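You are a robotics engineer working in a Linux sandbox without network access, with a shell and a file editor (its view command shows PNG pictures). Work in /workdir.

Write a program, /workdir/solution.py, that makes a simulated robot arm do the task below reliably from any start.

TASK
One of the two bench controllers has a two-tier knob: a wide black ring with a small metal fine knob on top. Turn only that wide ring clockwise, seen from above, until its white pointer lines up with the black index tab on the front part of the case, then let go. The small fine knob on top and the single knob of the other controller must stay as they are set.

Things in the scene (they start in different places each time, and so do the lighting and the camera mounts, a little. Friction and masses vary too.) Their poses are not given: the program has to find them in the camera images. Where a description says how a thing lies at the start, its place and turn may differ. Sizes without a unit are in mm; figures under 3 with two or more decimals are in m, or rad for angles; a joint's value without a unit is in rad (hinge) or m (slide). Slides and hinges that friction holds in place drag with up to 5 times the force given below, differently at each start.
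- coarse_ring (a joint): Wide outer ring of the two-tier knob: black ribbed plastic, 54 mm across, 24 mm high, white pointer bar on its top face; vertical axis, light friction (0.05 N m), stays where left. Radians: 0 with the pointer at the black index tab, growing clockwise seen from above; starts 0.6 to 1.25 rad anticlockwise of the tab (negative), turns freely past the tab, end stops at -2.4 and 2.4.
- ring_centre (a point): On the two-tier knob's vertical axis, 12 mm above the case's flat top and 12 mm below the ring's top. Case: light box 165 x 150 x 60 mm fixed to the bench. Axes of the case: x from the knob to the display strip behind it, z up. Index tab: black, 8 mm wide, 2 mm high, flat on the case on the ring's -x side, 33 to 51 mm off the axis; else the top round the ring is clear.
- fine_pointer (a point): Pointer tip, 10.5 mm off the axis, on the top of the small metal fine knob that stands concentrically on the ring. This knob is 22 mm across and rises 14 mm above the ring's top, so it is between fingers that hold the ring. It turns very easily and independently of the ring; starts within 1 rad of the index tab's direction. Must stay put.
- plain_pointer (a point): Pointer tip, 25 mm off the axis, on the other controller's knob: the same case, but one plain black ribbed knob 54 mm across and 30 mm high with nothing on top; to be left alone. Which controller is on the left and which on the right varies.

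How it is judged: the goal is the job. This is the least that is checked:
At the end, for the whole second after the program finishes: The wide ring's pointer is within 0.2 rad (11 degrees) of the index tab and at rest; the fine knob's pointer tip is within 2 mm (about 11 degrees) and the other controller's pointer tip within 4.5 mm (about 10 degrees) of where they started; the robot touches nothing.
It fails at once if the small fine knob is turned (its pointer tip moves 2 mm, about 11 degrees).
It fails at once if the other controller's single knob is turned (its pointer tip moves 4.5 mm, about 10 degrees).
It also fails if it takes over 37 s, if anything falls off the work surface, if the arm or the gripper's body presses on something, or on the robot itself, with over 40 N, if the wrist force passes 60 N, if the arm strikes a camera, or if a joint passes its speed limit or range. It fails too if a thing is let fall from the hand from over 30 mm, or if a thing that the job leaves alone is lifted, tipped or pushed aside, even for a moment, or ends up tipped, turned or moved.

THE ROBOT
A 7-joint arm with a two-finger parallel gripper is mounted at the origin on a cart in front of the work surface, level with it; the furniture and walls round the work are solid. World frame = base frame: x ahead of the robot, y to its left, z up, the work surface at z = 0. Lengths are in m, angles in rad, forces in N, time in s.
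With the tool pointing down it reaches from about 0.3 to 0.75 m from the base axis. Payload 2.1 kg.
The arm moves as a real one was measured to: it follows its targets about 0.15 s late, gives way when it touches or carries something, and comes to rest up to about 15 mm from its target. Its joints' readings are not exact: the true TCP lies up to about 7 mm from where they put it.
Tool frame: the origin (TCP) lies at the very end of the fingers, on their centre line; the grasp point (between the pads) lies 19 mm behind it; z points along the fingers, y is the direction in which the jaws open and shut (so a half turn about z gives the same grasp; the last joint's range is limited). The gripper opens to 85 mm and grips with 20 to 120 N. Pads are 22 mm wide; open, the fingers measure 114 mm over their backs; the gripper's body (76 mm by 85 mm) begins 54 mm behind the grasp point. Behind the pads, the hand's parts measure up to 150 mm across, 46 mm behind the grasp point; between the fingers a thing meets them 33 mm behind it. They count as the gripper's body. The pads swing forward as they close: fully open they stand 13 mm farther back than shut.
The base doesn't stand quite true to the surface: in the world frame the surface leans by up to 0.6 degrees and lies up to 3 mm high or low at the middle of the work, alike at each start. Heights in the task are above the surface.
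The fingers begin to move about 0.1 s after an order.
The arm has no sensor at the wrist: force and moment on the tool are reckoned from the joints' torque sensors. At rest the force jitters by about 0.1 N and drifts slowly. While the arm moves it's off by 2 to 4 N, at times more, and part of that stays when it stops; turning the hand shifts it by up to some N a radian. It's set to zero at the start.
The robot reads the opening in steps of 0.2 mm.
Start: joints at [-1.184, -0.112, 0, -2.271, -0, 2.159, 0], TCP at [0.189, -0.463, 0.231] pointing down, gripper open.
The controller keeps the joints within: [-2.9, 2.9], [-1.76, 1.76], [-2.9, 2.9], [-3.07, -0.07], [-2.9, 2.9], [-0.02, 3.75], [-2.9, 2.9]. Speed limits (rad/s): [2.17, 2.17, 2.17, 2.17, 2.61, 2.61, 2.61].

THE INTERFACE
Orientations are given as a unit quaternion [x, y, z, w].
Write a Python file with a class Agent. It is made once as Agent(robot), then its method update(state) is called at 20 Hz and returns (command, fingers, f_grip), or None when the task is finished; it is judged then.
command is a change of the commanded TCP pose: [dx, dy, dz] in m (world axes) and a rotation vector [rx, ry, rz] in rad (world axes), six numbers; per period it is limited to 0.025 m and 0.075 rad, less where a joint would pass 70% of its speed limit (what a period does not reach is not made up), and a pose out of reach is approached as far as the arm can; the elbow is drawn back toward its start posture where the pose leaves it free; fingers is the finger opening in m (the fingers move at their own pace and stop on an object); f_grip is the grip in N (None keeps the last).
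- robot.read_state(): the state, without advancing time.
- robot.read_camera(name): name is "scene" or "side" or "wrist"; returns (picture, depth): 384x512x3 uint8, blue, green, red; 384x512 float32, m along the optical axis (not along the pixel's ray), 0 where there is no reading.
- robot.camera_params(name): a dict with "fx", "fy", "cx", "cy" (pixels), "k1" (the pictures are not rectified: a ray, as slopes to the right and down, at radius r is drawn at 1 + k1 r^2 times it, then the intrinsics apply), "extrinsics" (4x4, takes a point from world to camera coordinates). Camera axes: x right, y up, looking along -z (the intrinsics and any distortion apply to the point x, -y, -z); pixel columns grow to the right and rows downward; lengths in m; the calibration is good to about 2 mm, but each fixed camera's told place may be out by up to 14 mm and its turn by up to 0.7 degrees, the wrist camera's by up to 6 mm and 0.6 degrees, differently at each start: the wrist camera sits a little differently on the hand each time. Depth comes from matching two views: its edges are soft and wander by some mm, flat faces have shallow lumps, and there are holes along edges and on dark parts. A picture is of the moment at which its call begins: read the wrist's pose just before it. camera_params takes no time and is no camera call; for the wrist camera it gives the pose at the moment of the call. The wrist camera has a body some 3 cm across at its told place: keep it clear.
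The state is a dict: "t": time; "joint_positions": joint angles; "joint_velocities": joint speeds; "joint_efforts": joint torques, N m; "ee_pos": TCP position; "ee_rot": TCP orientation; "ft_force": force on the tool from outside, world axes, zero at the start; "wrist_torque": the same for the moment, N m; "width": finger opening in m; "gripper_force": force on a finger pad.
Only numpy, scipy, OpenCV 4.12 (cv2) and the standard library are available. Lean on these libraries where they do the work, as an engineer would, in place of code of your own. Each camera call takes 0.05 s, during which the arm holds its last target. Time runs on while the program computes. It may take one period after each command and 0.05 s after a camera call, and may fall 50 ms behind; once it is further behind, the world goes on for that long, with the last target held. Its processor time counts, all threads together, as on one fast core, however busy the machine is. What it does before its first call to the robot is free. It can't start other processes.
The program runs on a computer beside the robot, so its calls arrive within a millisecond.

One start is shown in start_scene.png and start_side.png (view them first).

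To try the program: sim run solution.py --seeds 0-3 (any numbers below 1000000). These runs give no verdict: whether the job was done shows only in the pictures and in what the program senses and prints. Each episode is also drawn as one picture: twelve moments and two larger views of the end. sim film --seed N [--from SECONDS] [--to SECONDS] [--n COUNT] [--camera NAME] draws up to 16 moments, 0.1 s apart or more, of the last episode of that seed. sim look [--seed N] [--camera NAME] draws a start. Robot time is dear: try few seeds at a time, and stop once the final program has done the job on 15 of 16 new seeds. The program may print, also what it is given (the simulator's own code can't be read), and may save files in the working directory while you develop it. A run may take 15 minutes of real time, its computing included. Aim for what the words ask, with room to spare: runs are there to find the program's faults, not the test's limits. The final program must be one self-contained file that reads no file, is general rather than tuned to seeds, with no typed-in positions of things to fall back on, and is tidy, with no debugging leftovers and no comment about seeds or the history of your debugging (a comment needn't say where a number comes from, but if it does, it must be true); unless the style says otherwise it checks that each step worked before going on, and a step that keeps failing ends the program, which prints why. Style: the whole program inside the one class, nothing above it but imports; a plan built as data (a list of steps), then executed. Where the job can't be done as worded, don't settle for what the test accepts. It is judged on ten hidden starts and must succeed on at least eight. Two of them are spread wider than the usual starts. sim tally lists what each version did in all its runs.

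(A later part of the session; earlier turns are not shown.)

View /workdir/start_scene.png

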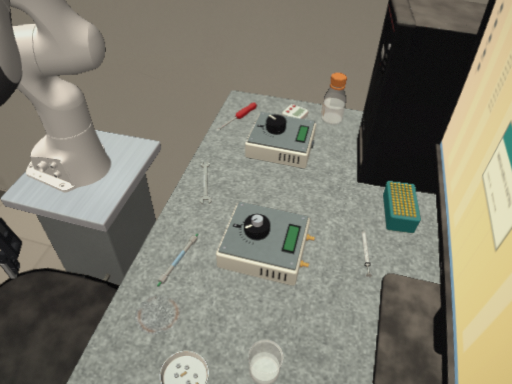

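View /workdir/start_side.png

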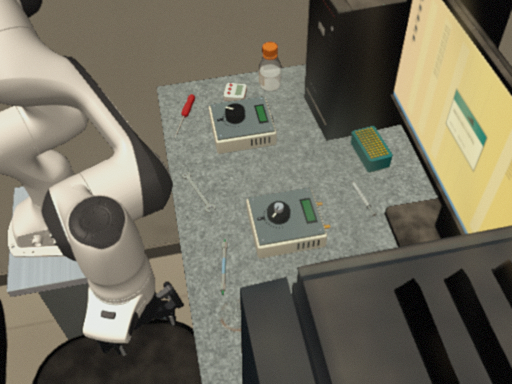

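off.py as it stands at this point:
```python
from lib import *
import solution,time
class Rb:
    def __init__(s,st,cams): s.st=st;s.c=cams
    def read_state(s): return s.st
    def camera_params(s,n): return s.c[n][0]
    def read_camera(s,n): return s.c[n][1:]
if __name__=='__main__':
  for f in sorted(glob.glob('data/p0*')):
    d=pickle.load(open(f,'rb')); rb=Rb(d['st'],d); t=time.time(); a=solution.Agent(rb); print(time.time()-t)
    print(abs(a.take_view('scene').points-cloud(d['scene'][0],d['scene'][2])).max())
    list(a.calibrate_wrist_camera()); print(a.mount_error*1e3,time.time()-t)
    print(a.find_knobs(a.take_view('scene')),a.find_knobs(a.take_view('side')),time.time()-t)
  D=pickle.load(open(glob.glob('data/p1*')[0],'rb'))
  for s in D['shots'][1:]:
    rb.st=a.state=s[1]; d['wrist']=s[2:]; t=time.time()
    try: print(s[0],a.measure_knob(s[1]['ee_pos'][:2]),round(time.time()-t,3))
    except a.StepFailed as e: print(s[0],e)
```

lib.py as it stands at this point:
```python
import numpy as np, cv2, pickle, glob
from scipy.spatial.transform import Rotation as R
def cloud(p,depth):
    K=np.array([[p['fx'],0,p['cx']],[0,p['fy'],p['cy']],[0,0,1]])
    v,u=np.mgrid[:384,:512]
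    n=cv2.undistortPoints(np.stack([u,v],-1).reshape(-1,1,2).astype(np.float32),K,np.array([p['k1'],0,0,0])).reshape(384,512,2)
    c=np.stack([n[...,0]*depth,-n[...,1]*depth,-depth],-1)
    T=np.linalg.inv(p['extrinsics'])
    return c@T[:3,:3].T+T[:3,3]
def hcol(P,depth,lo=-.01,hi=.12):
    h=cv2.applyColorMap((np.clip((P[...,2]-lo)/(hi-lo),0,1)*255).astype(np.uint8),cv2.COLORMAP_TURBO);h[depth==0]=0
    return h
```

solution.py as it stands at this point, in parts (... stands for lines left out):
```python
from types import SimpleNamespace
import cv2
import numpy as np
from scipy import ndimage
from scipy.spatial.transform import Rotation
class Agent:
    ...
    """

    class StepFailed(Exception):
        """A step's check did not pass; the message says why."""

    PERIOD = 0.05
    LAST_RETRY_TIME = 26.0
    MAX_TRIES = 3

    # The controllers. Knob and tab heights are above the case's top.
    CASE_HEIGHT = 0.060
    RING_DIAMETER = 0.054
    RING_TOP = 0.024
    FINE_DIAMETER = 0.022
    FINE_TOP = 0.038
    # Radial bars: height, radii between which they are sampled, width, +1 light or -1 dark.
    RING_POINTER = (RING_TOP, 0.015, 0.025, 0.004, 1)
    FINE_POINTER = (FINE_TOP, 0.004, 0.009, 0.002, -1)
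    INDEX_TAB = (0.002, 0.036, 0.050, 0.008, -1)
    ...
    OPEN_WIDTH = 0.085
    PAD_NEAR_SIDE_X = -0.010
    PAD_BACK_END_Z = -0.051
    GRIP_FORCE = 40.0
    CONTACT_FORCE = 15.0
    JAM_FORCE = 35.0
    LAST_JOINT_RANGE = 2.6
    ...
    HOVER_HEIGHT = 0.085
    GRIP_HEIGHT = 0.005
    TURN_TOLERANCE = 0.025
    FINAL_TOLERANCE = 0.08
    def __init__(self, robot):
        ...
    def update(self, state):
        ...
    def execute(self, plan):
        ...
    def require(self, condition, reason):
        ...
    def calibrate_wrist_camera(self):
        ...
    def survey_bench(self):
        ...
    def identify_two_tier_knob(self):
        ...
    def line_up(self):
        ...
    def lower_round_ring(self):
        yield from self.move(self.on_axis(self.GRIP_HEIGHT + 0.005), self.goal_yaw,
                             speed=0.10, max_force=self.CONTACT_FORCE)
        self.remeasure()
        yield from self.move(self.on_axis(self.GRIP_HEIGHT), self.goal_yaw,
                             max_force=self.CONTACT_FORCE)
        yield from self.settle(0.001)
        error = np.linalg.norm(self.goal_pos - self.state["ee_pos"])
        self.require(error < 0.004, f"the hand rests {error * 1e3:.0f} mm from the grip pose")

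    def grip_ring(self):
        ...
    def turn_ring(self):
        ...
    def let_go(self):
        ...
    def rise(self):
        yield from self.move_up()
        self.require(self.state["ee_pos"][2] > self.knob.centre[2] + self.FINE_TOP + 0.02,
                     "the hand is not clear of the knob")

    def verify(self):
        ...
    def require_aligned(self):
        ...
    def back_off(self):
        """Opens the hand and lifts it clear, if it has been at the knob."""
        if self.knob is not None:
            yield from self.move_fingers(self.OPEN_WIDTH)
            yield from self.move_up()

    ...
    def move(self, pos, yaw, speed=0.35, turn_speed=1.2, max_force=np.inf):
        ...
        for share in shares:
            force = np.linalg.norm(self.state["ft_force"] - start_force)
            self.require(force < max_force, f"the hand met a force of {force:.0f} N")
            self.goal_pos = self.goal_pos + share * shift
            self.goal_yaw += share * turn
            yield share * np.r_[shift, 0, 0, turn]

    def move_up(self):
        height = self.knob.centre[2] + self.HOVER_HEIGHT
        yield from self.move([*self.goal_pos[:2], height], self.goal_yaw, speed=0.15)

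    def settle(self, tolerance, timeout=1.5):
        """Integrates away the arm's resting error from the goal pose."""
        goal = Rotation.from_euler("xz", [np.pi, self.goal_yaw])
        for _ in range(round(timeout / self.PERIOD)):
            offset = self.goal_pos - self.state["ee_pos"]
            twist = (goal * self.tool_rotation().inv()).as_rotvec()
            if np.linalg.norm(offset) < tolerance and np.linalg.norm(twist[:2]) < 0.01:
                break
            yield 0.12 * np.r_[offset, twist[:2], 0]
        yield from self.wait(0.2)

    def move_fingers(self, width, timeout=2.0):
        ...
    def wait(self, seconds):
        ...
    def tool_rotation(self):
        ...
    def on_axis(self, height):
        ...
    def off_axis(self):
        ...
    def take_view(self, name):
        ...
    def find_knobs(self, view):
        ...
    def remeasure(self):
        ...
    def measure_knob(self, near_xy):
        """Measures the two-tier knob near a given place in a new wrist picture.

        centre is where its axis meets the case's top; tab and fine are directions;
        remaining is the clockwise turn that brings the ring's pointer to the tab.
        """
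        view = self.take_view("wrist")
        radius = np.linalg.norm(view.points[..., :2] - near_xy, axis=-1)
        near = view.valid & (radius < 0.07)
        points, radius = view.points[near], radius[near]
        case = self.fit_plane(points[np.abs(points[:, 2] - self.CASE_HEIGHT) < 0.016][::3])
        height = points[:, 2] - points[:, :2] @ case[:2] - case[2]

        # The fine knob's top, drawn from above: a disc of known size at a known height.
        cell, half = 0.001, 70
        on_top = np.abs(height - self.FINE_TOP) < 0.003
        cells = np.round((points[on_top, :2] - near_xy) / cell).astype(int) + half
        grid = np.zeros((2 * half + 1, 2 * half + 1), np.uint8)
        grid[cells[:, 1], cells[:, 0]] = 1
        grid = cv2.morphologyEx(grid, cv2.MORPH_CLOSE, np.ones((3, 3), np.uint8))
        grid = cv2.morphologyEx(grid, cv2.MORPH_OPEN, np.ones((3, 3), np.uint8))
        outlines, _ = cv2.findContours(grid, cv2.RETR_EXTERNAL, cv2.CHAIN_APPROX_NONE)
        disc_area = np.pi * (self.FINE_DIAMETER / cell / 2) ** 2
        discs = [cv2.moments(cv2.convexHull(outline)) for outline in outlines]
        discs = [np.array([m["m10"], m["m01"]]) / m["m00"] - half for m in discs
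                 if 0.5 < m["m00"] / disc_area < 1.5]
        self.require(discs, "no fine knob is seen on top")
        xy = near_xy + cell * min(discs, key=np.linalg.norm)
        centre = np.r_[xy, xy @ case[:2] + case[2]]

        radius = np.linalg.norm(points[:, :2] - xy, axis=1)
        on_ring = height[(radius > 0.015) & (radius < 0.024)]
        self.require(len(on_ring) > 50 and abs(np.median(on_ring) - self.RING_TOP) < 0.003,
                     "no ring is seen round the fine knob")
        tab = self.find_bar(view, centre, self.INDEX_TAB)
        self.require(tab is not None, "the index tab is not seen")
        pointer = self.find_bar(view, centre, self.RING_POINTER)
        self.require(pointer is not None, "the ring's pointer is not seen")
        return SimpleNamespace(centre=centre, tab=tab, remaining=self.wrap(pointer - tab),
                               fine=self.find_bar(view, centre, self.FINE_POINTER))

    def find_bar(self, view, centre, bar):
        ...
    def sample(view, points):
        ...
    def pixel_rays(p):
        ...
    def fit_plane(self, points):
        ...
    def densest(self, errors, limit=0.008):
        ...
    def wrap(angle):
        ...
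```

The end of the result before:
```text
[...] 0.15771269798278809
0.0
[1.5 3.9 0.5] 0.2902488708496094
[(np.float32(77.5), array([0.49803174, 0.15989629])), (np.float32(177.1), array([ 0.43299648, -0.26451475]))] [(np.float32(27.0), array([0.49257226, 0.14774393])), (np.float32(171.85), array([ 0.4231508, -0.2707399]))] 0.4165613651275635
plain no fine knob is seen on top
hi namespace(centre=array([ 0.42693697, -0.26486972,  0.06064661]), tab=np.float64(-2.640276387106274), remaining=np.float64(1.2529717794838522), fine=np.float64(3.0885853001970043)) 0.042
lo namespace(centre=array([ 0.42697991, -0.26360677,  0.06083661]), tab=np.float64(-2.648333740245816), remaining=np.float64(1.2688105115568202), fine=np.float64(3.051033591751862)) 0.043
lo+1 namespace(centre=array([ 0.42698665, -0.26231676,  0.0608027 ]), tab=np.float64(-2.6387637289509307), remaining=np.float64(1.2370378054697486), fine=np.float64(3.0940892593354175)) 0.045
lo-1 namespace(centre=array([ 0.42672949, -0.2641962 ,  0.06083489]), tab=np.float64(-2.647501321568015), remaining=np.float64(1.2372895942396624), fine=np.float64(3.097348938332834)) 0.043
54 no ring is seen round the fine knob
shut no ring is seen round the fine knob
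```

```bash
cd /workdir; python3 - <<'E'
s=open('solution.py').read()
s=s.replace("on_ring = height[(radius > 0.015) & (radius < 0.024)]","on_ring = height[(radius > 0.015) & (radius < 0.024) & (height < self.FINE_TOP)]")
open('solution.py','w').write(s)
E
python3 off.py | tail -3
cat > tail.txt <<'E'

import pickle, os, time
Base=Agent
class Agent(Base):
    def __init__(s,robot):
        s.shots=[]; s.log=[]; s.name='data/r_'+os.urandom(3).hex()+'.pkl'; print(s.name)
        class W:
            read_state=robot.read_state; camera_params=robot.camera_params
            def read_camera(_,n):
                st=s.state;p=robot.camera_params(n);r=robot.read_camera(n); s.shots.append((n,st,p)+tuple(r)); return r
        super().__init__(W())
    def execute(s,plan):
        def wrap(n,a):
            def g():
                t=s.state['t']; k=len(s.log)
                try: yield from a()
                finally:
                    F=max([np.linalg.norm(l[0]['ft_force']) for l in s.log[k:]]+[0])
                    print(f"[{n}] t={s.state['t']:.1f} Fmax={F:.1f} F={np.round(s.state['ft_force'],1)} err={np.round((s.state['ee_pos']-s.goal_pos)*1e3,1)} w={s.state['width']*1e3:.1f} gf={s.state['gripper_force']:.0f} q7={s.state['joint_positions'][6]:.2f}", s.mount_error*1e3 if n=='calibrate' else '')
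            return g
        return super().execute([(n,wrap(n,a),r) for n,a,r in plan])
    def measure_knob(s,xy):
        k=super().measure_knob(xy)
        print(f"    c={np.round(k.centre*1e3,1)} tcp-c={np.round((s.state['ee_pos']-k.centre)*1e3,1)} tab={k.tab:.3f} rem={k.remaining:.3f} fine={k.fine}")
        return k
    def update(s,st):
        r=super().update(st); s.log.append((st,s.goal_pos,s.goal_yaw))
        if r is None: pickle.dump(dict(shots=s.shots,log=s.log,mount=s.mount_error),open(s.name,'wb'))
        return r
E
cat solution.py tail.txt > dev.py; sim run dev.py --seeds 0-1
```

```text
lo-1 namespace(centre=array([ 0.42672949, -0.2641962 ,  0.06083489]), tab=np.float64(-2.647501321568015), remaining=np.float64(1.2372895942396624), fine=np.float64(3.097348938332834)) 0.051
54 namespace(centre=array([ 0.42670662, -0.26388347,  0.06089046]), tab=np.float64(-2.6415399499391228), remaining=np.float64(1.2304125094730658), fine=np.float64(3.13775147957657)) 0.052
shut the ring's pointer is not seen
seed 0: stopped at 0.00 s: the program stopped with an error, or used up its computing time (0.0 s)
  peaks (forces smoothed over 0.04 s; joint_speed as a share of its limit): {'wrist_N': 0.0, 'joint_speed': 0.0}
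  printed:
    Traceback (most recent call last):
      File "/workdir/dev.py", line 434, in __init__
        super().__init__(W())
        ~~~~~~~~~~~~~~~~^^^^^
      File "/workdir/dev.py", line 55, in __init__
        self.state = robot.read_state()
                     ~~~~~~~~~~~~~~~~^^
    TypeError: make.<locals>.<lambda>() takes 0 positional arguments but 1 was given
    data/r_dd4118.pkl
seed 1: stopped at 0.00 s: the program stopped with an error, or used up its computing time (0.0 s)
  peaks (forces smoothed over 0.04 s; joint_speed as a share of its limit): {'wrist_N': 0.0, 'joint_speed': 0.0}
  printed:
    Traceback (most recent call last):
      File "/workdir/dev.py", line 434, in __init__
        super().__init__(W())
        ~~~~~~~~~~~~~~~~^^^^^
      File "/workdir/dev.py", line 55, in __init__
        self.state = robot.read_state()
                     ~~~~~~~~~~~~~~~~^^
    TypeError: make.<locals>.<lambda>() takes 0 positional arguments but 1 was given
    data/r_69e19a.pkl
2 run
```

```bash
cd /workdir; sed -i 's/read_state=robot.read_state; camera_params=robot.camera_params/read_state=staticmethod(robot.read_state); camera_params=staticmethod(robot.camera_params)/' tail.txt; cat solution.py tail.txt > dev.py; sim run dev.py --seeds 0-1
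```

```text
seed 0: ran (14.51 s, 0.06 s of it while the program computed)
  peaks (forces smoothed over 0.04 s; joint_speed as a share of its limit): {'wrist_N': 11.87, 'joint_speed': 0.26}
  printed:
    data/r_5a08e6.pkl
    [calibrate] t=0.1 Fmax=0.1 F=[ 0.1 -0.   0. ] err=[-0. -0. -0.] w=85.3 gf=0 q7=-0.00 [ 1.7 -2.3 -0.9]
    [survey] t=0.3 Fmax=0.1 F=[-0.1 -0.1 -0. ] err=[-0.  0. -0.] w=85.1 gf=0 q7=-0.00 
        c=[478.7  48.4  63.8] tcp-c=[-12.4  -5.5  81.9] tab=2.825 rem=0.636 fine=2.1697041036550253
    [identify] t=3.3 Fmax=10.3 F=[-8.7 -3.5 -0.3] err=[-5.5 -0.4  0.8] w=85.1 gf=0 q7=0.05 
        c=[478.2  48.4  63.9] tcp-c=[-12.   -5.6  81.9] tab=2.824 rem=0.648 fine=2.1170999126019474
        c=[478.6  48.3  63.8] tcp-c=[-1.7  0.5 85.3] tab=2.817 rem=0.644 fine=2.141170138282507
    [line up] t=4.7 Fmax=11.2 F=[-10.5  -3.7  -0.4] err=[-1.3  0.4  0.3] w=85.1 gf=0 q7=0.07 
        c=[477.6  51.   63.5] tcp-c=[-0.2 -2.4 10.3] tab=2.828 rem=0.642 fine=2.1934199760114277
    [lower] t=7.7 Fmax=11.1 F=[-8.  -2.7 -0.3] err=[ 0.2 -0.2 -0.6] w=85.1 gf=0 q7=0.11 
    [grip] t=8.4 Fmax=21.0 F=[-11.9  -3.    6.1] err=[ 0.5  0.2 -0.2] w=52.4 gf=44 q7=0.11 
        c=[477.6  51.   63.6] tcp-c=[0.4 0.2 4.7] tab=2.825 rem=0.633 fine=2.200460625624964
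        c=[477.5  50.4  63.6] tcp-c=[0.6 0.1 4.7] tab=2.812 rem=0.031 fine=2.1833011672957188
        c=[477.3  50.6  63.6] tcp-c=[ 0.8 -0.2  4.7] tab=2.816 rem=0.005 fine=2.188966138297288
    [turn] t=11.1 Fmax=16.2 F=[-12.4  -0.8   9.4] err=[ 0.5 -0.6 -0.2] w=52.4 gf=44 q7=0.77 
    [let go] t=11.8 Fmax=15.7 F=[-5.3  0.3 -0.5] err=[-0.2 -0.9 -1.1] w=85.1 gf=0 q7=0.78 
    [rise] t=13.1 Fmax=7.0 F=[-3.2 -0.4 -1.2] err=[ 7.  -1.2 -4.1] w=85.1 gf=0 q7=0.78 
        c=[478.1  47.9  63.9] tcp-c=[ 6.5  1.9 80.6] tab=2.809 rem=-0.016 fine=2.1223598523852996
    Done: the pointer is 0.016 rad from the tab.
    The fine knob reads 0.047 rad from its first reading.
    [verify] t=13.2 Fmax=3.5 F=[-3.2 -0.4 -1.1] err=[ 7.  -1.2 -4.1] w=85.1 gf=0 q7=0.78 
seed 1: ran (16.8 s, 0.05 s of it while the program computed)
  peaks (forces smoothed over 0.04 s; joint_speed as a share of its limit): {'wrist_N': 6.49, 'joint_speed': 0.45}
  printed:
    data/r_9881e8.pkl
    [calibrate] t=0.1 Fmax=0.0 F=[ 0.1 -0.1  0. ] err=[ 0. -0.  0.] w=85.3 gf=0 q7=0.00 [1.5 3.9 0.5]
    [survey] t=0.2 Fmax=0.1 F=[-0.1 -0.  -0.2] err=[0. 0. 0.] w=85.1 gf=0 q7=0.00 
        c=[ 427.2 -264.3   60.8] tcp-c=[ 0.4  3.4 85. ] tab=-2.651 rem=1.264 fine=3.0414693965824027
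    [identify] t=2.2 Fmax=6.9 F=[ 1.6  6.1 -1.1] err=[-3.9  4.1  0.7] w=85.1 gf=0 q7=-0.53 
        c=[ 427.4 -263.9   60.8] tcp-c=[ 0.3  3.1 85. ] tab=-2.646 rem=1.249 fine=3.0926576565019577
        c=[ 427.  -262.8   60.7] tcp-c=[ 0.8 -0.7 84.4] tab=-2.639 rem=1.231 fine=3.0976062329369354
    [line up] t=5.0 Fmax=12.4 F=[-2.3 10.4  0.6] err=[ 0.4  0.4 -0.6] w=85.1 gf=0 q7=-1.66 
        c=[ 426.8 -260.5   61.1] tcp-c=[-1.3 -1.1 10.6] tab=-2.630 rem=1.238 fine=3.1114231686614184
    [lower] t=8.8 Fmax=11.8 F=[-2.3 10.2  1.7] err=[-0.4  0.2  0.2] w=85.1 gf=0 q7=-1.66 
    [grip] t=9.4 Fmax=20.6 F=[-5.1 11.5  5.9] err=[ 0.1 -0.2  0.5] w=52.4 gf=43 q7=-1.66 
        c=[ 426.7 -260.1   61.1] tcp-c=[ 0.2 -0.5  5.4] tab=-2.626 rem=1.236 fine=-3.135072913489619
        c=[ 427.5 -261.4   61.1] tcp-c=[-0.2 -0.3  5.5] tab=-2.645 rem=0.045 fine=3.123282737173029
        c=[ 427.6 -261.4   61.1] tcp-c=[-0.3 -0.3  5.5] tab=-2.646 rem=-0.003 fine=3.12322742089232
    [turn] t=13.3 Fmax=14.5 F=[-0.3  7.7  3.7] err=[ 0.5 -1.2  0.6] w=52.4 gf=43 q7=-0.39 
    [let go] t=14.1 Fmax=8.7 F=[ 2.1  7.3 -0.7] err=[ 2.6 -4.  -0.9] w=85.1 gf=0 q7=-0.38 
    [rise] t=15.3 Fmax=7.8 F=[ 2.9  4.8 -1.4] err=[ 8.5 -5.3 -4.3] w=85.1 gf=0 q7=-0.38 
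        c=[ 427.1 -263.8   60.8] tcp-c=[ 8.2 -1.9 81.1] tab=-2.640 rem=-0.009 fine=3.108949733773711
    Done: the pointer is 0.009 rad from the tab.
    The fine knob reads 0.067 rad from its first reading.
    [verify] t=15.4 Fmax=5.8 F=[ 3.   4.7 -1.2] err=[ 8.5 -5.3 -4.3] w=85.1 gf=0 q7=-0.38 
seed 0 drawn, picture: /workdir/pics/film_8_0.png
seed 1 drawn, picture: /workdir/pics/film_8_1.png
2 run
```

View /workdir/pics/film_8_1.png

```bash
cd /workdir; python3 -c "
from lib import *
rows=[]
for f in ('5a08e6','9881e8'):
    d=pickle.load(open(f'data/r_{f}.pkl','rb')); S=d['shots']
    rows.append(np.hstack([cv2.resize(S[i][3][110:350,110:350],None,fx=1.6,fy=1.6) for i in (5,7,-2,-1)]))
    for st,g,y in d['log'][60::2]:
        if f=='9881e8': print(round(st['t'],2),np.round((st['ee_pos']-g)*1e3,1),round(g[2],3),st['ft_force'].round(1),round(st['width']*1e3,1),round(st['gripper_force']))
cv2.imwrite('m.png',np.vstack(rows))"
```

View /workdir/m.png

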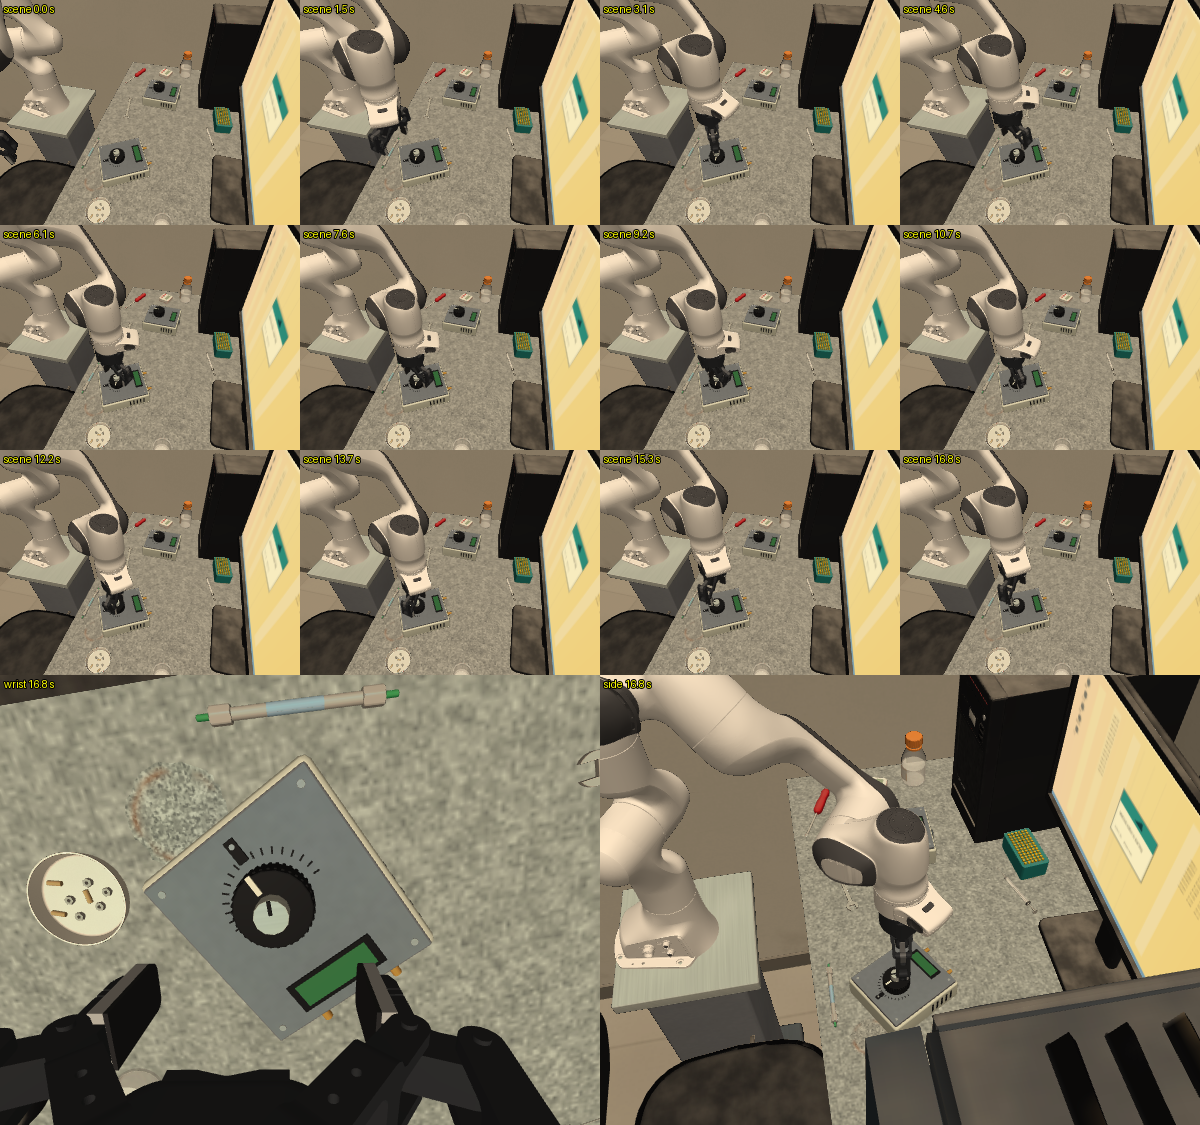

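```text
3.3 [-0.8  2.6 -0. ] 0.146 [-0.4  9.2  0.2] 85.1 0
3.4 [-0.6  2.4 -0.1] 0.146 [-0.5  9.6  0.8] 85.1 0
3.5 [-0.5  2.2 -0.2] 0.146 [ 0.6 11.  -1.7] 85.1 0
3.6 [-0.4  2.1 -0.2] 0.146 [-0.2 10.3 -0.2] 85.1 0
3.7 [-0.5  2.  -0.2] 0.146 [-1.4 10.9 -1.3] 85.1 0
3.8 [-0.5  2.  -0.2] 0.146 [-1.7 12.2 -0.8] 85.1 0
3.9 [-0.5  2.  -0.2] 0.146 [-2.1 11.3  0.6] 85.1 0
4.0 [-0.4  2.1 -0.2] 0.146 [-2.1 11.2  0.4] 85.1 0
4.1 [-0.4  2.2 -0.2] 0.146 [-2.2 11.6 -0.4] 85.1 0
4.2 [-0.4  2.1 -0.2] 0.146 [-2.1 11.3 -0.2] 85.1 0
4.3 [-0.4  2.1 -0.2] 0.146 [-2.3 11.5 -0.1] 85.1 0
4.4 [-0.5  2.  -0.3] 0.146 [-2.5 11.5 -0.5] 85.1 0
4.5 [-0.6  1.8 -0.3] 0.146 [-2.4 11.  -0.4] 85.1 0
4.6 [-0.5  1.6 -0.2] 0.146 [-2.6 11.  -0.4] 85.1 0
4.7 [-0.1  1.3 -0.1] 0.146 [-2.9 11.  -0.2] 85.1 0
4.8 [ 0.3  0.9 -0.2] 0.146 [-2.1 11.6  0.3] 85.1 0
4.9 [ 0.4  0.6 -0.4] 0.146 [-2.2 11.1  1.1] 85.1 0
5.0 [ 0.4  0.4 -0.2] 0.145 [-2.3 10.4  0.6] 85.1 0
5.15 [0.5 0.3 2.9] 0.142 [-2.  10.9  1.2] 85.1 0
5.25 [0.4 0.3 8.2] 0.137 [-2.  11.3  1.4] 85.1 0
5.35 [-0.4  0.6 14.1] 0.129 [-1.6 10.   1.7] 85.1 0
5.45 [-1.7  1.3 19. ] 0.12 [-2.2  9.2  2.1] 85.1 0
5.55 [-2.7  1.8 21.7] 0.111 [-1.4 10.4  1.3] 85.1 0
5.65 [-3.2  2.1 22.2] 0.101 [-2.3 10.6  0.4] 85.1 0
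5.75 [-3.3  2.1 21.2] 0.092 [-1.2  9.7  1.7] 85.1 0
5.85 [-3.2  2.  19.2] 0.083 [-2.4  9.4  1. ] 85.1 0
5.95 [-3.   1.9 16.3] 0.077 [-2.7 10.6  0.9] 85.1 0
6.05 [-2.8  1.8 12.4] 0.072 [-1.  10.   1.4] 85.1 0
6.15 [-2.6  1.7  7.3] 0.071 [-2.7 10.6  0.8] 85.1 0
6.25 [-2.2  1.6  2.8] 0.071 [-2.6 10.8  1. ] 85.1 0
6.35 [-1.9  1.4  0.9] 0.071 [-3.3 10.5  0.4] 85.1 0
6.45 [-1.6  1.3  0.9] 0.071 [-3.1 11.   0.9] 85.1 0
6.55 [-1.5  1.2  0.9] 0.071 [-2.3 10.9  0.7] 85.1 0
6.7 [-1.5  0.7  1.9] 0.07 [-2.4 10.9  0.9] 85.1 0
6.8 [-1.4 -0.3  3.7] 0.068 [-2.2 10.9  0.9] 85.1 0
6.9 [-1.3 -0.8  5.3] 0.066 [-2.  10.8  0.6] 85.1 0
7.0 [-1.5 -0.1  4.8] 0.066 [-0.6 10.3  1.7] 85.1 0
7.1 [-1.7  0.9  3.3] 0.066 [-2.1  9.3  0.9] 85.1 0
7.2 [-1.8  1.2  2.3] 0.066 [-2.3  9.3  0.9] 85.1 0
7.3 [-1.7  1.   2.2] 0.066 [-2.6  9.5  1. ] 85.1 0
7.4 [-1.8  0.7  2.2] 0.066 [-2.4  9.4  1.4] 85.1 0
7.5 [-1.8  0.7  2.2] 0.066 [-2.9  9.6  1.3] 85.1 0
7.6 [-1.7  0.7  2.2] 0.066 [-2.7  9.7  1.2] 85.1 0
7.7 [-1.5  0.8  2.1] 0.066 [-2.2  9.6  1.4] 85.1 0
7.8 [-1.3  0.8  1.6] 0.066 [-1.9  9.7  2. ] 85.1 0
7.9 [-1.2  0.8  0.9] 0.066 [-1.8  9.6  1.5] 85.1 0
8.0 [-1.1  0.8  0.3] 0.066 [-1.2  9.2  1.8] 85.1 0
8.1 [-1.1  0.8 -0. ] 0.066 [-1.6  9.5  2.2] 85.1 0
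8.2 [-1.   0.7 -0.1] 0.066 [-1.4  9.9  2.2] 85.1 0
8.3 [-1.   0.7 -0.1] 0.066 [-1.7  9.7  2.3] 85.1 0
8.4 [-0.9  0.7 -0.1] 0.066 [-1.7  9.8  2.2] 85.1 0
8.5 [-0.9  0.6 -0.1] 0.066 [-1.7  9.8  2.3] 85.1 0
8.6 [-0.7  0.5  0.1] 0.066 [-2.1 10.1  2. ] 85.1 0
8.7 [-0.4  0.3  0.2] 0.066 [-2.4  9.9  1.8] 85.1 0
8.8 [-0.4  0.2  0.1] 0.066 [-2.5 10.4  1.6] 85.1 0
8.9 [-0.4  0.1  0.1] 0.066 [-2.6 10.3  2. ] 79.4 0
9.0 [-0.4  0.1  0. ] 0.066 [-2.6 10.4  1.8] 65.8 0
9.1 [ 0.4 -0.3  0.5] 0.066 [-11.4  14.5   9.3] 52.4 43
9.2 [ 0.1 -0.2  0.5] 0.066 [-4.9 11.3  5.6] 52.4 43
9.3 [ 0.1 -0.2  0.5] 0.066 [-5.1 11.5  5.7] 52.4 43
9.4 [ 0.1 -0.1  0.5] 0.066 [-5.1 11.6  5.7] 52.4 43
9.55 [ 0.1 -0.2  0.5] 0.066 [-5.  11.6  5.9] 52.4 43
9.65 [ 0.1 -0.1  0.5] 0.066 [-4.9 11.7  6.1] 52.4 43
9.75 [ 0.1 -0.2  0.5] 0.066 [-5.1 11.9  6.4] 52.4 43
9.85 [ 0.1 -0.2  0.5] 0.066 [-5.4 11.5  5.8] 52.4 43
9.95 [ 0.1 -0.2  0.5] 0.066 [-4.8 11.3  4.3] 52.4 43
10.05 [ 0.1 -0.2  0.5] 0.066 [-3.1 11.7  4.8] 52.4 43
10.15 [ 0.2 -0.2  0.5] 0.066 [-2.4 11.5  4.4] 52.4 43
10.25 [ 0.2 -0.2  0.5] 0.066 [-3.  11.3  2.1] 52.4 43
10.35 [ 0.2 -0.3  0.6] 0.066 [-2.  10.4  2.2] 52.4 43
10.45 [ 0.2 -0.3  0.6] 0.066 [-0.8 11.3  2.1] 52.4 43
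10.55 [ 0.3 -0.4  0.6] 0.066 [-1.7 10.9  0.7] 52.4 43
10.65 [ 0.3 -0.4  0.6] 0.066 [-1.2 11.   1.5] 52.4 43
10.75 [ 0.3 -0.5  0.6] 0.066 [-0.9 10.1  1.6] 52.4 43
10.85 [ 0.4 -0.5  0.6] 0.066 [-0.5 11.5  1.9] 52.4 43
10.95 [ 0.4 -0.6  0.6] 0.066 [-1.3 10.7  1.7] 52.4 43
11.05 [ 0.4 -0.7  0.6] 0.066 [-0.2 11.   2.3] 52.4 43
11.15 [ 0.5 -0.7  0.6] 0.066 [-0.1  9.5  2.5] 52.4 43
11.25 [ 0.5 -0.8  0.6] 0.066 [-0.7 10.   1.9] 52.4 43
11.35 [ 0.5 -0.9  0.6] 0.066 [ 0.2 10.6  2.3] 52.4 43
11.45 [ 0.5 -0.9  0.6] 0.066 [-0.   9.7  3.4] 52.4 43
11.55 [ 0.5 -1.   0.6] 0.066 [ 0.  10.7  3.1] 52.4 43
11.65 [ 0.5 -1.1  0.6] 0.066 [0.2 9.2 2.8] 52.4 43
11.75 [ 0.5 -1.1  0.6] 0.066 [ 0.1 10.6  2. ] 52.4 43
11.85 [ 0.5 -1.1  0.6] 0.066 [-0.1  8.3  3.7] 52.4 43
11.95 [ 0.5 -1.2  0.6] 0.066 [0.5 9.  2.9] 52.4 43
12.05 [ 0.5 -1.2  0.6] 0.066 [0.3 8.4 3.5] 52.4 43
12.15 [ 0.5 -1.2  0.6] 0.066 [0.5 8.5 3.1] 52.4 43
12.25 [ 0.5 -1.2  0.6] 0.066 [-0.   8.9  3.2] 52.4 43
12.35 [ 0.5 -1.2  0.6] 0.066 [-0.2  8.3  3.5] 52.4 43
12.45 [ 0.5 -1.2  0.6] 0.066 [-0.5  8.3  3.8] 52.4 43
12.55 [ 0.5 -1.2  0.6] 0.066 [-0.4  8.4  4.1] 52.4 43
12.7 [ 0.5 -1.2  0.6] 0.066 [-0.7  8.8  4.4] 52.4 43
12.8 [ 0.5 -1.2  0.6] 0.066 [-1.   8.7  3.8] 52.4 43
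12.9 [ 0.5 -1.2  0.6] 0.066 [0.3 8.8 3. ] 52.4 43
13.0 [ 0.5 -1.2  0.6] 0.066 [0.1 7.1 3.3] 52.4 43
13.1 [ 0.5 -1.2  0.6] 0.066 [-0.3  7.8  3.3] 52.4 43
13.2 [ 0.5 -1.2  0.6] 0.066 [-0.8  7.4  3.4] 52.4 43
13.3 [ 0.5 -1.2  0.6] 0.066 [-0.5  7.8  3.5] 52.4 43
13.45 [ 0.5 -1.3  0.6] 0.066 [-0.2  7.7  3.7] 52.4 43
13.55 [ 0.4 -1.3 -0. ] 0.066 [2.9 6.4 0.1] 58.3 0
13.65 [ 1.7 -2.6 -0.6] 0.066 [ 2.4  6.  -0.3] 72.4 0
13.75 [ 2.6 -3.4 -0.8] 0.066 [ 2.1  7.  -0.3] 84.6 0
13.85 [ 2.7 -3.7 -0.9] 0.066 [ 2.4  7.2 -0.9] 85.1 0
13.95 [ 2.7 -3.8 -0.9] 0.066 [ 2.1  7.2 -1.1] 85.1 0
14.05 [ 2.6 -3.9 -0.9] 0.066 [ 2.3  7.1 -0.7] 85.1 0
14.15 [ 2.6 -4.  -4. ] 0.069 [ 2.3  7.2 -0.7] 85.1 0
14.25 [  2.7  -4.  -12. ] 0.077 [ 2.1  7.1 -0.5] 85.1 0
14.35 [  4.3  -4.8 -22.6] 0.089 [ 1.2  6.3 -0.7] 85.1 0
14.45 [  7.4  -6.5 -32.6] 0.103 [ 1.2  6.5 -2.6] 85.1 0
14.55 [ 10.1  -7.9 -37.9] 0.117 [ 2.4  5.9 -2.4] 85.1 0
14.65 [ 11.9  -8.6 -36.8] 0.129 [ 2.5  5.6 -1.6] 85.1 0
14.75 [ 12.4  -8.5 -30.6] 0.14 [ 2.4  5.5 -1.8] 85.1 0
14.85 [ 11.8  -7.7 -21.4] 0.145 [ 2.5  6.2 -0.8] 85.1 0
14.95 [ 10.7  -6.8 -11. ] 0.146 [ 2.8  5.3 -0.4] 85.1 0
15.05 [ 9.7 -6.  -5.1] 0.146 [ 1.9  5.7 -0.8] 85.1 0
15.15 [ 9.  -5.6 -4.1] 0.146 [ 2.3  4.  -1. ] 85.1 0
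15.25 [ 8.6 -5.4 -4.3] 0.146 [ 3.   4.8 -1.4] 85.1 0
15.35 [ 8.5 -5.3 -4.3] 0.146 [ 2.9  4.8 -1.4] 85.1 0
15.45 [ 8.5 -5.3 -4.3] 0.146 [ 3.   4.7 -1.2] 85.1 0
```

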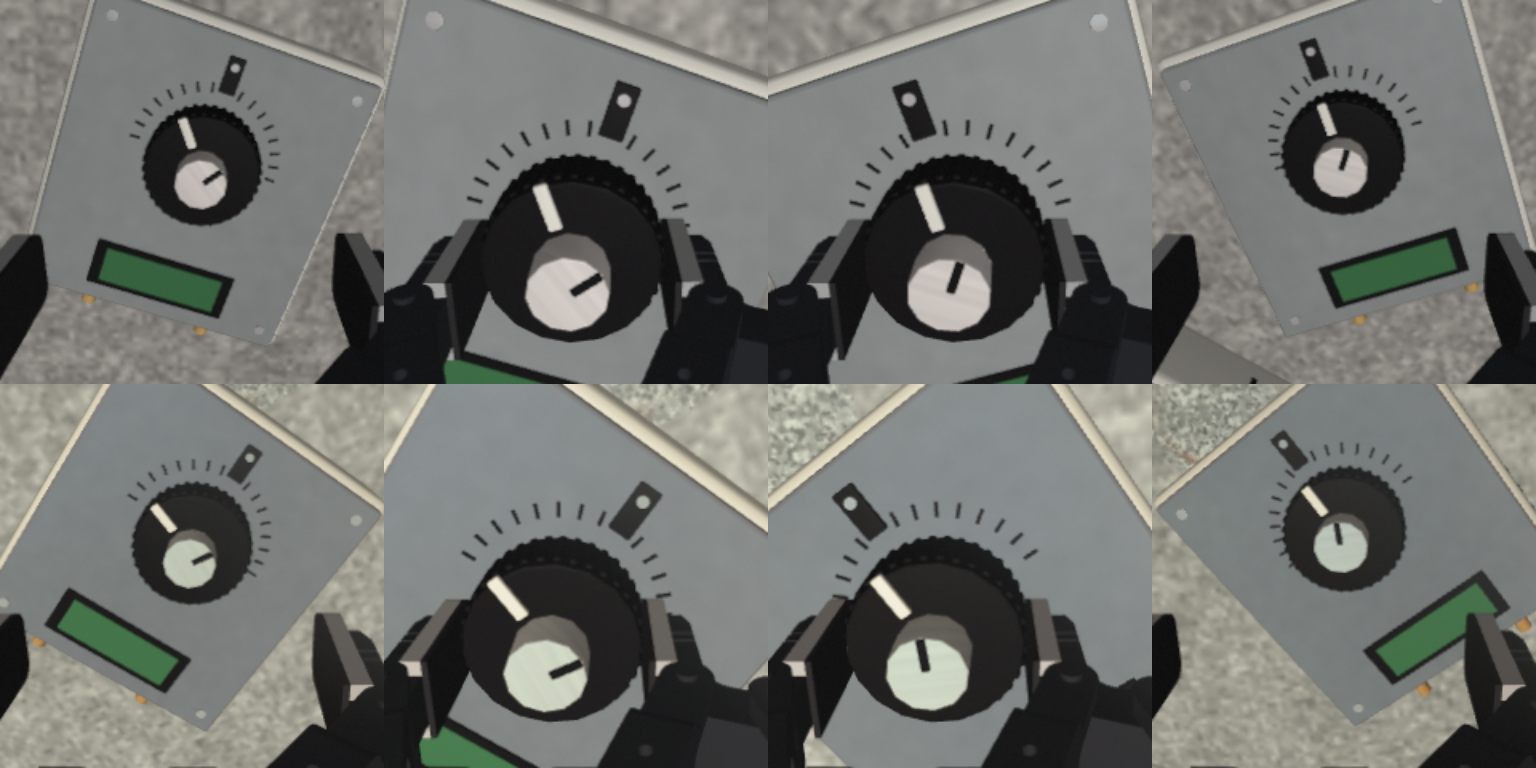

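```bash
cd /workdir; python3 - <<'E'
s=open('solution.py').read()
s=s.replace('''        yield from self.move(self.on_axis(self.GRIP_HEIGHT + 0.005), self.goal_yaw,
                             speed=0.10, max_force=self.CONTACT_FORCE)
        self.remeasure()
        yield from self.move(self.on_axis(self.GRIP_HEIGHT), self.goal_yaw,
                             max_force=self.CONTACT_FORCE)
''','''        """Brings the open fingers down beside the ring, centring again near the bottom."""
        yield from self.move_vertically(self.GRIP_HEIGHT + 0.005, self.CONTACT_FORCE)
        self.remeasure()
        yield from self.move_vertically(self.GRIP_HEIGHT, self.CONTACT_FORCE)
''')
s=s.replace('''    def move_up(self):
        height = self.knob.centre[2] + self.HOVER_HEIGHT
        yield from self.move([*self.goal_pos[:2], height], self.goal_yaw, speed=0.15)
''','''    def move_vertically(self, height, max_force=np.inf):
        """Moves slowly along the knob's axis, steering against sideways drift."""
        for command in self.move(self.on_axis(height), self.goal_yaw, speed=0.08,
                                 max_force=max_force):
            command[:2] += self.SETTLE_GAIN * (self.goal_pos - self.state["ee_pos"])[:2]
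            yield command
''')
s=s.replace("self.move_up()","self.move_vertically(self.HOVER_HEIGHT)")
s=s.replace("yield 0.12 * np.r_","yield self.SETTLE_GAIN * np.r_")
s=s.replace("    MAX_TRIES = 3\n","    MAX_TRIES = 3\n    SETTLE_GAIN = 0.12\n")
s=s.replace('''        """Opens the hand and lifts it clear, if it has been at the knob."""
        if self.knob is not None:
            yield from self.move_fingers(self.OPEN_WIDTH)
            yield from self.move_vertically(self.HOVER_HEIGHT)
''','''        """Opens the hand and lifts it clear, if it is down at the knob."""
        if self.knob is not None and self.goal_pos[2] < self.on_axis(self.HOVER_HEIGHT)[2] - 0.005:
            yield from self.move_fingers(self.OPEN_WIDTH)
            yield from self.move_vertically(self.HOVER_HEIGHT)
''')
open('solution.py','w').write(s)
t=open('tail.txt').read()
t=t.replace('print(f"[{n}] t=','D=max([np.linalg.norm((l[0]["ee_pos"]-l[1])[:2]) for l in s.log[k:]]+[0])*1e3\n                    print(f"[{n}] drift={D:.1f} t=')
open('tail.txt','w').write(t)
E
cat solution.py tail.txt > dev.py; sim run dev.py --seeds 2-5
```

```text
seed 2: ran (16.42 s, 0.07 s of it while the program computed)
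  peaks (forces smoothed over 0.04 s; joint_speed as a share of its limit): {'wrist_N': 9.47, 'joint_speed': 0.35}
  printed:
    data/r_a4576a.pkl
    [calibrate] drift=0.0 t=0.1 Fmax=0.2 F=[-0.  -0.1 -0.1] err=[-0. -0.  0.] w=85.3 gf=0 q7=-0.00 [ 2.9 -1.1  2.1]
    [survey] drift=0.0 t=0.3 Fmax=0.1 F=[-0.  -0.1 -0.1] err=[-0. -0.  0.] w=85.1 gf=0 q7=-0.00 
        c=[530.9  54.2  64.1] tcp-c=[-13.7   4.1  81. ] tab=2.336 rem=0.806 fine=2.220365136369969
    [identify] drift=64.9 t=3.4 Fmax=3.5 F=[0.5 1.3 0.7] err=[-4.3  0.2  0.1] w=85.1 gf=0 q7=0.13 
        c=[531.1  54.1  64.1] tcp-c=[-13.9   4.1  81. ] tab=2.339 rem=0.800 fine=2.2368710247284493
        c=[530.8  53.4  63.9] tcp-c=[ 1.2  0.9 84.9] tab=2.323 rem=0.815 fine=2.1783571864990545
    [line up] drift=9.2 t=5.2 Fmax=3.1 F=[-0.3  0.6  0.4] err=[ 0.9  0.2 -0.4] w=85.1 gf=0 q7=0.51 
        c=[529.5  55.   63.6] tcp-c=[ 2.  -1.8 11.2] tab=2.335 rem=0.832 fine=2.2250626544386556
    [lower] drift=5.3 t=9.3 Fmax=2.4 F=[ 0.7  0.4 -1.1] err=[-0.  -0.3  0.3] w=85.1 gf=0 q7=0.52 
    [grip] drift=0.8 t=10.0 Fmax=9.4 F=[ 0.7  1.8 -1.5] err=[0.3 0.2 0.9] w=52.4 gf=45 q7=0.52 
        c=[529.5  55.4  63.8] tcp-c=[ 0.3 -0.1  5.6] tab=2.339 rem=0.827 fine=2.2513668816510055
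        c=[528.8  54.3  63.9] tcp-c=[0.8 0.1 5.6] tab=2.311 rem=0.024 fine=2.17605324150151
    [turn] drift=0.6 t=12.3 Fmax=5.4 F=[-3.5 -0.4  2.3] err=[ 0.  -0.6  1. ] w=52.4 gf=46 q7=1.34 
    [let go] drift=1.1 t=13.0 Fmax=4.2 F=[ 0.4 -1.  -0.2] err=[-0.4 -1.   0.6] w=85.1 gf=0 q7=1.35 
    [rise] drift=4.6 t=15.0 Fmax=2.8 F=[ 0.3 -0.2 -1.6] err=[-1.5  0.  -0.2] w=85.1 gf=0 q7=1.35 
        c=[530.   52.6  64.1] tcp-c=[-2.4  1.7 84.8] tab=2.305 rem=0.006 fine=2.1226829077418987
    Done: the pointer is 0.006 rad from the tab.
    The fine knob reads 0.098 rad from its first reading.
    [verify] drift=1.5 t=15.1 Fmax=1.6 F=[-0.2  0.4 -1.4] err=[-1.3 -0.   0. ] w=85.1 gf=0 q7=1.35 
seed 3: ran (16.51 s, 0.06 s of it while the program computed)
  peaks (forces smoothed over 0.04 s; joint_speed as a share of its limit): {'wrist_N': 12.88, 'joint_speed': 0.41}
  printed:
    data/r_40477e.pkl
    [calibrate] drift=0.0 t=0.1 Fmax=0.2 F=[-0.1  0.  -0. ] err=[ 0. -0.  0.] w=85.3 gf=0 q7=-0.00 [-1.5 -0.5 -1.3]
    [survey] drift=0.0 t=0.3 Fmax=0.1 F=[-0.2  0.2  0.2] err=[ 0. -0.  0.] w=85.1 gf=0 q7=0.00 
        c=[ 524.2 -121.9   61.9] tcp-c=[-10.    0.2  83.5] tab=3.090 rem=1.196 fine=-3.029733161611995
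    [identify] drift=62.9 t=2.8 Fmax=4.2 F=[-2.3 -0.7 -1.2] err=[-4.5  1.9  0.4] w=85.1 gf=0 q7=-0.19 
        c=[ 523.6 -122.    62. ] tcp-c=[-9.4  0.3 83.4] tab=3.089 rem=1.221 fine=-3.022876486008424
        c=[ 524.  -121.2   61.9] tcp-c=[-1.5 -0.6 85.3] tab=3.099 rem=1.193 fine=-2.99770799532818
    [line up] drift=6.6 t=4.6 Fmax=5.3 F=[-4.7 -1.  -0.6] err=[-1.1  0.3  0.2] w=85.1 gf=0 q7=-0.75 
        c=[ 523.  -119.    61.9] tcp-c=[ 2.4 -2.7 10.5] tab=3.107 rem=1.189 fine=-2.982441120844971
    [lower] drift=3.0 t=7.9 Fmax=4.8 F=[-2.5 -0.9 -0.9] err=[ 0.5 -0.1 -0.8] w=85.1 gf=0 q7=-0.75 
    [grip] drift=0.8 t=8.6 Fmax=16.5 F=[-4.8  0.1  3.9] err=[ 0.2  0.1 -0.3] w=52.4 gf=47 q7=-0.75 
        c=[ 523.2 -118.5   62. ] tcp-c=[ 0.  -0.3  4.6] tab=3.115 rem=1.179 fine=-2.9554132087544946
        c=[ 523.1 -120.2   62.1] tcp-c=[0.1 0.4 4.7] tab=3.081 rem=0.048 fine=-3.0206457499241086
        c=[ 523.2 -119.9   62. ] tcp-c=[0.1 0.2 4.7] tab=3.090 rem=0.005 fine=-2.975351858563675
    [turn] drift=0.8 t=12.4 Fmax=7.9 F=[ 0.3 -1.7 -3.8] err=[ 0.3 -0.7 -0.1] w=52.4 gf=46 q7=0.42 
    [let go] drift=0.9 t=13.1 Fmax=4.2 F=[-1.1 -0.1 -1.9] err=[-0.  -0.1 -0.9] w=85.1 gf=0 q7=0.43 
    [rise] drift=8.1 t=15.1 Fmax=4.1 F=[-1.6 -0.3 -2.9] err=[-1.8  0.4 -5.6] w=85.1 gf=0 q7=0.43 
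        c=[ 523.1 -122.1   62.1] tcp-c=[-1.6  2.6 79.4] tab=3.098 rem=-0.001 fine=-2.934518162359508
    Done: the pointer is 0.001 rad from the tab.
    The fine knob reads 0.095 rad from its first reading.
    [verify] drift=1.8 t=15.2 Fmax=3.3 F=[-1.5 -0.4 -2.9] err=[-1.8  0.4 -5.6] w=85.1 gf=0 q7=0.44 
seed 4: ran (16.38 s, 0.13 s of it while the program computed)
  peaks (forces smoothed over 0.04 s; joint_speed as a share of its limit): {'wrist_N': 13.24, 'joint_speed': 0.27}
  printed:
    data/r_d02e23.pkl
    [calibrate] drift=0.0 t=0.2 Fmax=0.1 F=[ 0.2 -0.   0. ] err=[-0. -0.  0.] w=85.3 gf=0 q7=0.00 [-2.3 -0.3  6.3]
    [survey] drift=0.0 t=0.3 Fmax=0.2 F=[ 0.2 -0.1 -0. ] err=[-0. -0.  0.] w=85.1 gf=0 q7=0.00 
        c=[491.9  92.2  64.4] tcp-c=[-20.2  -3.2  81.2] tab=2.763 rem=0.906 fine=1.9597572933265166
    [identify] drift=65.6 t=3.5 Fmax=6.6 F=[ 6.6 -1.   0.6] err=[-5.4 -0.9  0.6] w=85.1 gf=0 q7=0.15 
        c=[491.8  91.8  64.5] tcp-c=[-20.1  -2.8  81.1] tab=2.755 rem=0.899 fine=1.9299298029855967
        c=[492.1  91.9  64.2] tcp-c=[-1.6  0.4 86.1] tab=2.757 rem=0.896 fine=1.9611145975803552
    [line up] drift=16.8 t=4.7 Fmax=6.8 F=[ 4.8 -0.8  0.2] err=[-1.3  0.5  0.8] w=85.1 gf=0 q7=0.13 
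        c=[490.6  93.6  63.9] tcp-c=[ 2.9 -1.7 11.3] tab=2.761 rem=0.897 fine=1.9572173633634833
    [lower] drift=5.0 t=9.1 Fmax=7.4 F=[ 6.  -0.4  0.5] err=[ 1.2 -0.3 -1.2] w=85.1 gf=0 q7=0.14 
    [grip] drift=1.6 t=9.8 Fmax=14.2 F=[ 7.2 -0.6 -1.3] err=[ 1.   0.6 -0.3] w=52.4 gf=47 q7=0.14 
        c=[490.4  94.2  64.1] tcp-c=[ 1.1 -0.   4.5] tab=2.767 rem=0.904 fine=1.9800612673870717
        c=[490.   93.2  64.2] tcp-c=[ 1.3 -0.6  4.5] tab=2.748 rem=0.021 fine=1.943674753166544
    [turn] drift=1.3 t=12.2 Fmax=7.4 F=[-1.4 -1.1  2.6] err=[ 0.8 -1.  -0.2] w=52.4 gf=47 q7=1.04 
    [let go] drift=1.3 t=13.0 Fmax=3.5 F=[ 2.7  0.3 -0.2] err=[ 0.4 -1.1 -0.5] w=85.1 gf=0 q7=1.05 
    [rise] drift=5.0 t=14.9 Fmax=3.3 F=[ 2.4 -0.6 -0.6] err=[-1.5  0.2 -1.4] w=85.1 gf=0 q7=1.05 
        c=[491.7  91.1  64.3] tcp-c=[-3.1  2.4 83.7] tab=2.751 rem=0.010 fine=1.9783229835030003
    Done: the pointer is 0.010 rad from the tab.
    The fine knob reads 0.019 rad from its first reading.
    [verify] drift=1.6 t=15.0 Fmax=2.7 F=[ 2.3 -1.2 -0.9] err=[-1.3  0.2 -1.2] w=85.1 gf=0 q7=1.05 
seed 5: ran (16.34 s, 0.14 s of it while the program computed)
  peaks (forces smoothed over 0.04 s; joint_speed as a share of its limit): {'wrist_N': 7.4, 'joint_speed': 0.25}
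  printed:
    data/r_d37c1d.pkl
    [calibrate] drift=0.0 t=0.2 Fmax=0.1 F=[ 0.1 -0.1  0. ] err=[-0. -0. -0.] w=85.3 gf=0 q7=0.00 [-5.5 -1.7  4.1]
    [survey] drift=0.0 t=0.3 Fmax=0.1 F=[-0.  -0.2 -0. ] err=[-0. -0.  0.] w=85.1 gf=0 q7=0.00 
        c=[559.7 -87.9  62.3] tcp-c=[-7.5 -4.9 82.7] tab=2.801 rem=0.600 fine=2.499020481609235
    [identify] drift=63.9 t=3.1 Fmax=4.6 F=[-1.8 -2.5 -0.5] err=[-3.   1.2 -0. ] w=85.1 gf=0 q7=-0.10 
        c=[559.4 -88.2  62.3] tcp-c=[-7.2 -4.6 82.7] tab=2.793 rem=0.596 fine=2.4388354473640455
        c=[559.3 -88.1  62.3] tcp-c=[ 1.4 -0.5 84.6] tab=2.796 rem=0.603 fine=2.448520359525819
    [line up] drift=6.9 t=4.8 Fmax=5.3 F=[-1.3 -4.2  0.6] err=[ 1.3 -0.5 -0.4] w=85.1 gf=0 q7=-0.08 
        c=[558.8 -86.2  62.1] tcp-c=[ 1.3 -2.4 11.4] tab=2.804 rem=0.615 fine=2.516713968629354
    [lower] drift=5.2 t=8.9 Fmax=5.0 F=[-1.3 -3.7 -0.3] err=[-0.  -0.   0.2] w=85.1 gf=0 q7=-0.08 
    [grip] drift=0.2 t=9.6 Fmax=9.7 F=[-0.5 -3.9  0.4] err=[-0.2 -0.   0.6] w=52.4 gf=46 q7=-0.08 
        c=[559.  -86.1  62.4] tcp-c=[-0.4 -0.1  5.3] tab=2.802 rem=0.601 fine=2.521809312948834
        c=[558.5 -86.7  62.4] tcp-c=[-0.  -0.1  5.4] tab=2.797 rem=0.047 fine=2.5162422259107977
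        c=[558.6 -86.7  62.4] tcp-c=[-0.2 -0.   5.4] tab=2.796 rem=0.000 fine=2.523490462516259
    [turn] drift=0.6 t=12.2 Fmax=4.0 F=[-0.1 -2.5 -1.7] err=[-0.3 -0.6  0.7] w=52.4 gf=46 q7=0.53 
    [let go] drift=1.1 t=12.9 Fmax=3.3 F=[-0.  -1.5  0.1] err=[-1.  -0.4  0.1] w=85.1 gf=0 q7=0.54 
    [rise] drift=6.9 t=14.9 Fmax=3.1 F=[-1.2 -0.9 -0.7] err=[-2.5  0.3  0.2] w=85.1 gf=0 q7=0.54 
        c=[559.  -88.5  62.6] tcp-c=[-2.9  2.  85. ] tab=2.794 rem=-0.004 fine=2.4999380597704253
    Done: the pointer is 0.004 rad from the tab.
    The fine knob reads 0.001 rad from its first reading.
    [verify] drift=2.5 t=15.0 Fmax=1.8 F=[-1.5 -1.  -0.6] err=[-2.5  0.3  0.1] w=85.1 gf=0 q7=0.54 
seed 2 drawn, picture: /workdir/pics/film_12_2.png
seed 3 drawn, picture: /workdir/pics/film_12_3.png
seed 4 drawn, picture: /workdir/pics/film_12_4.png
seed 5 drawn, picture: /workdir/pics/film_12_5.png
4 run
```

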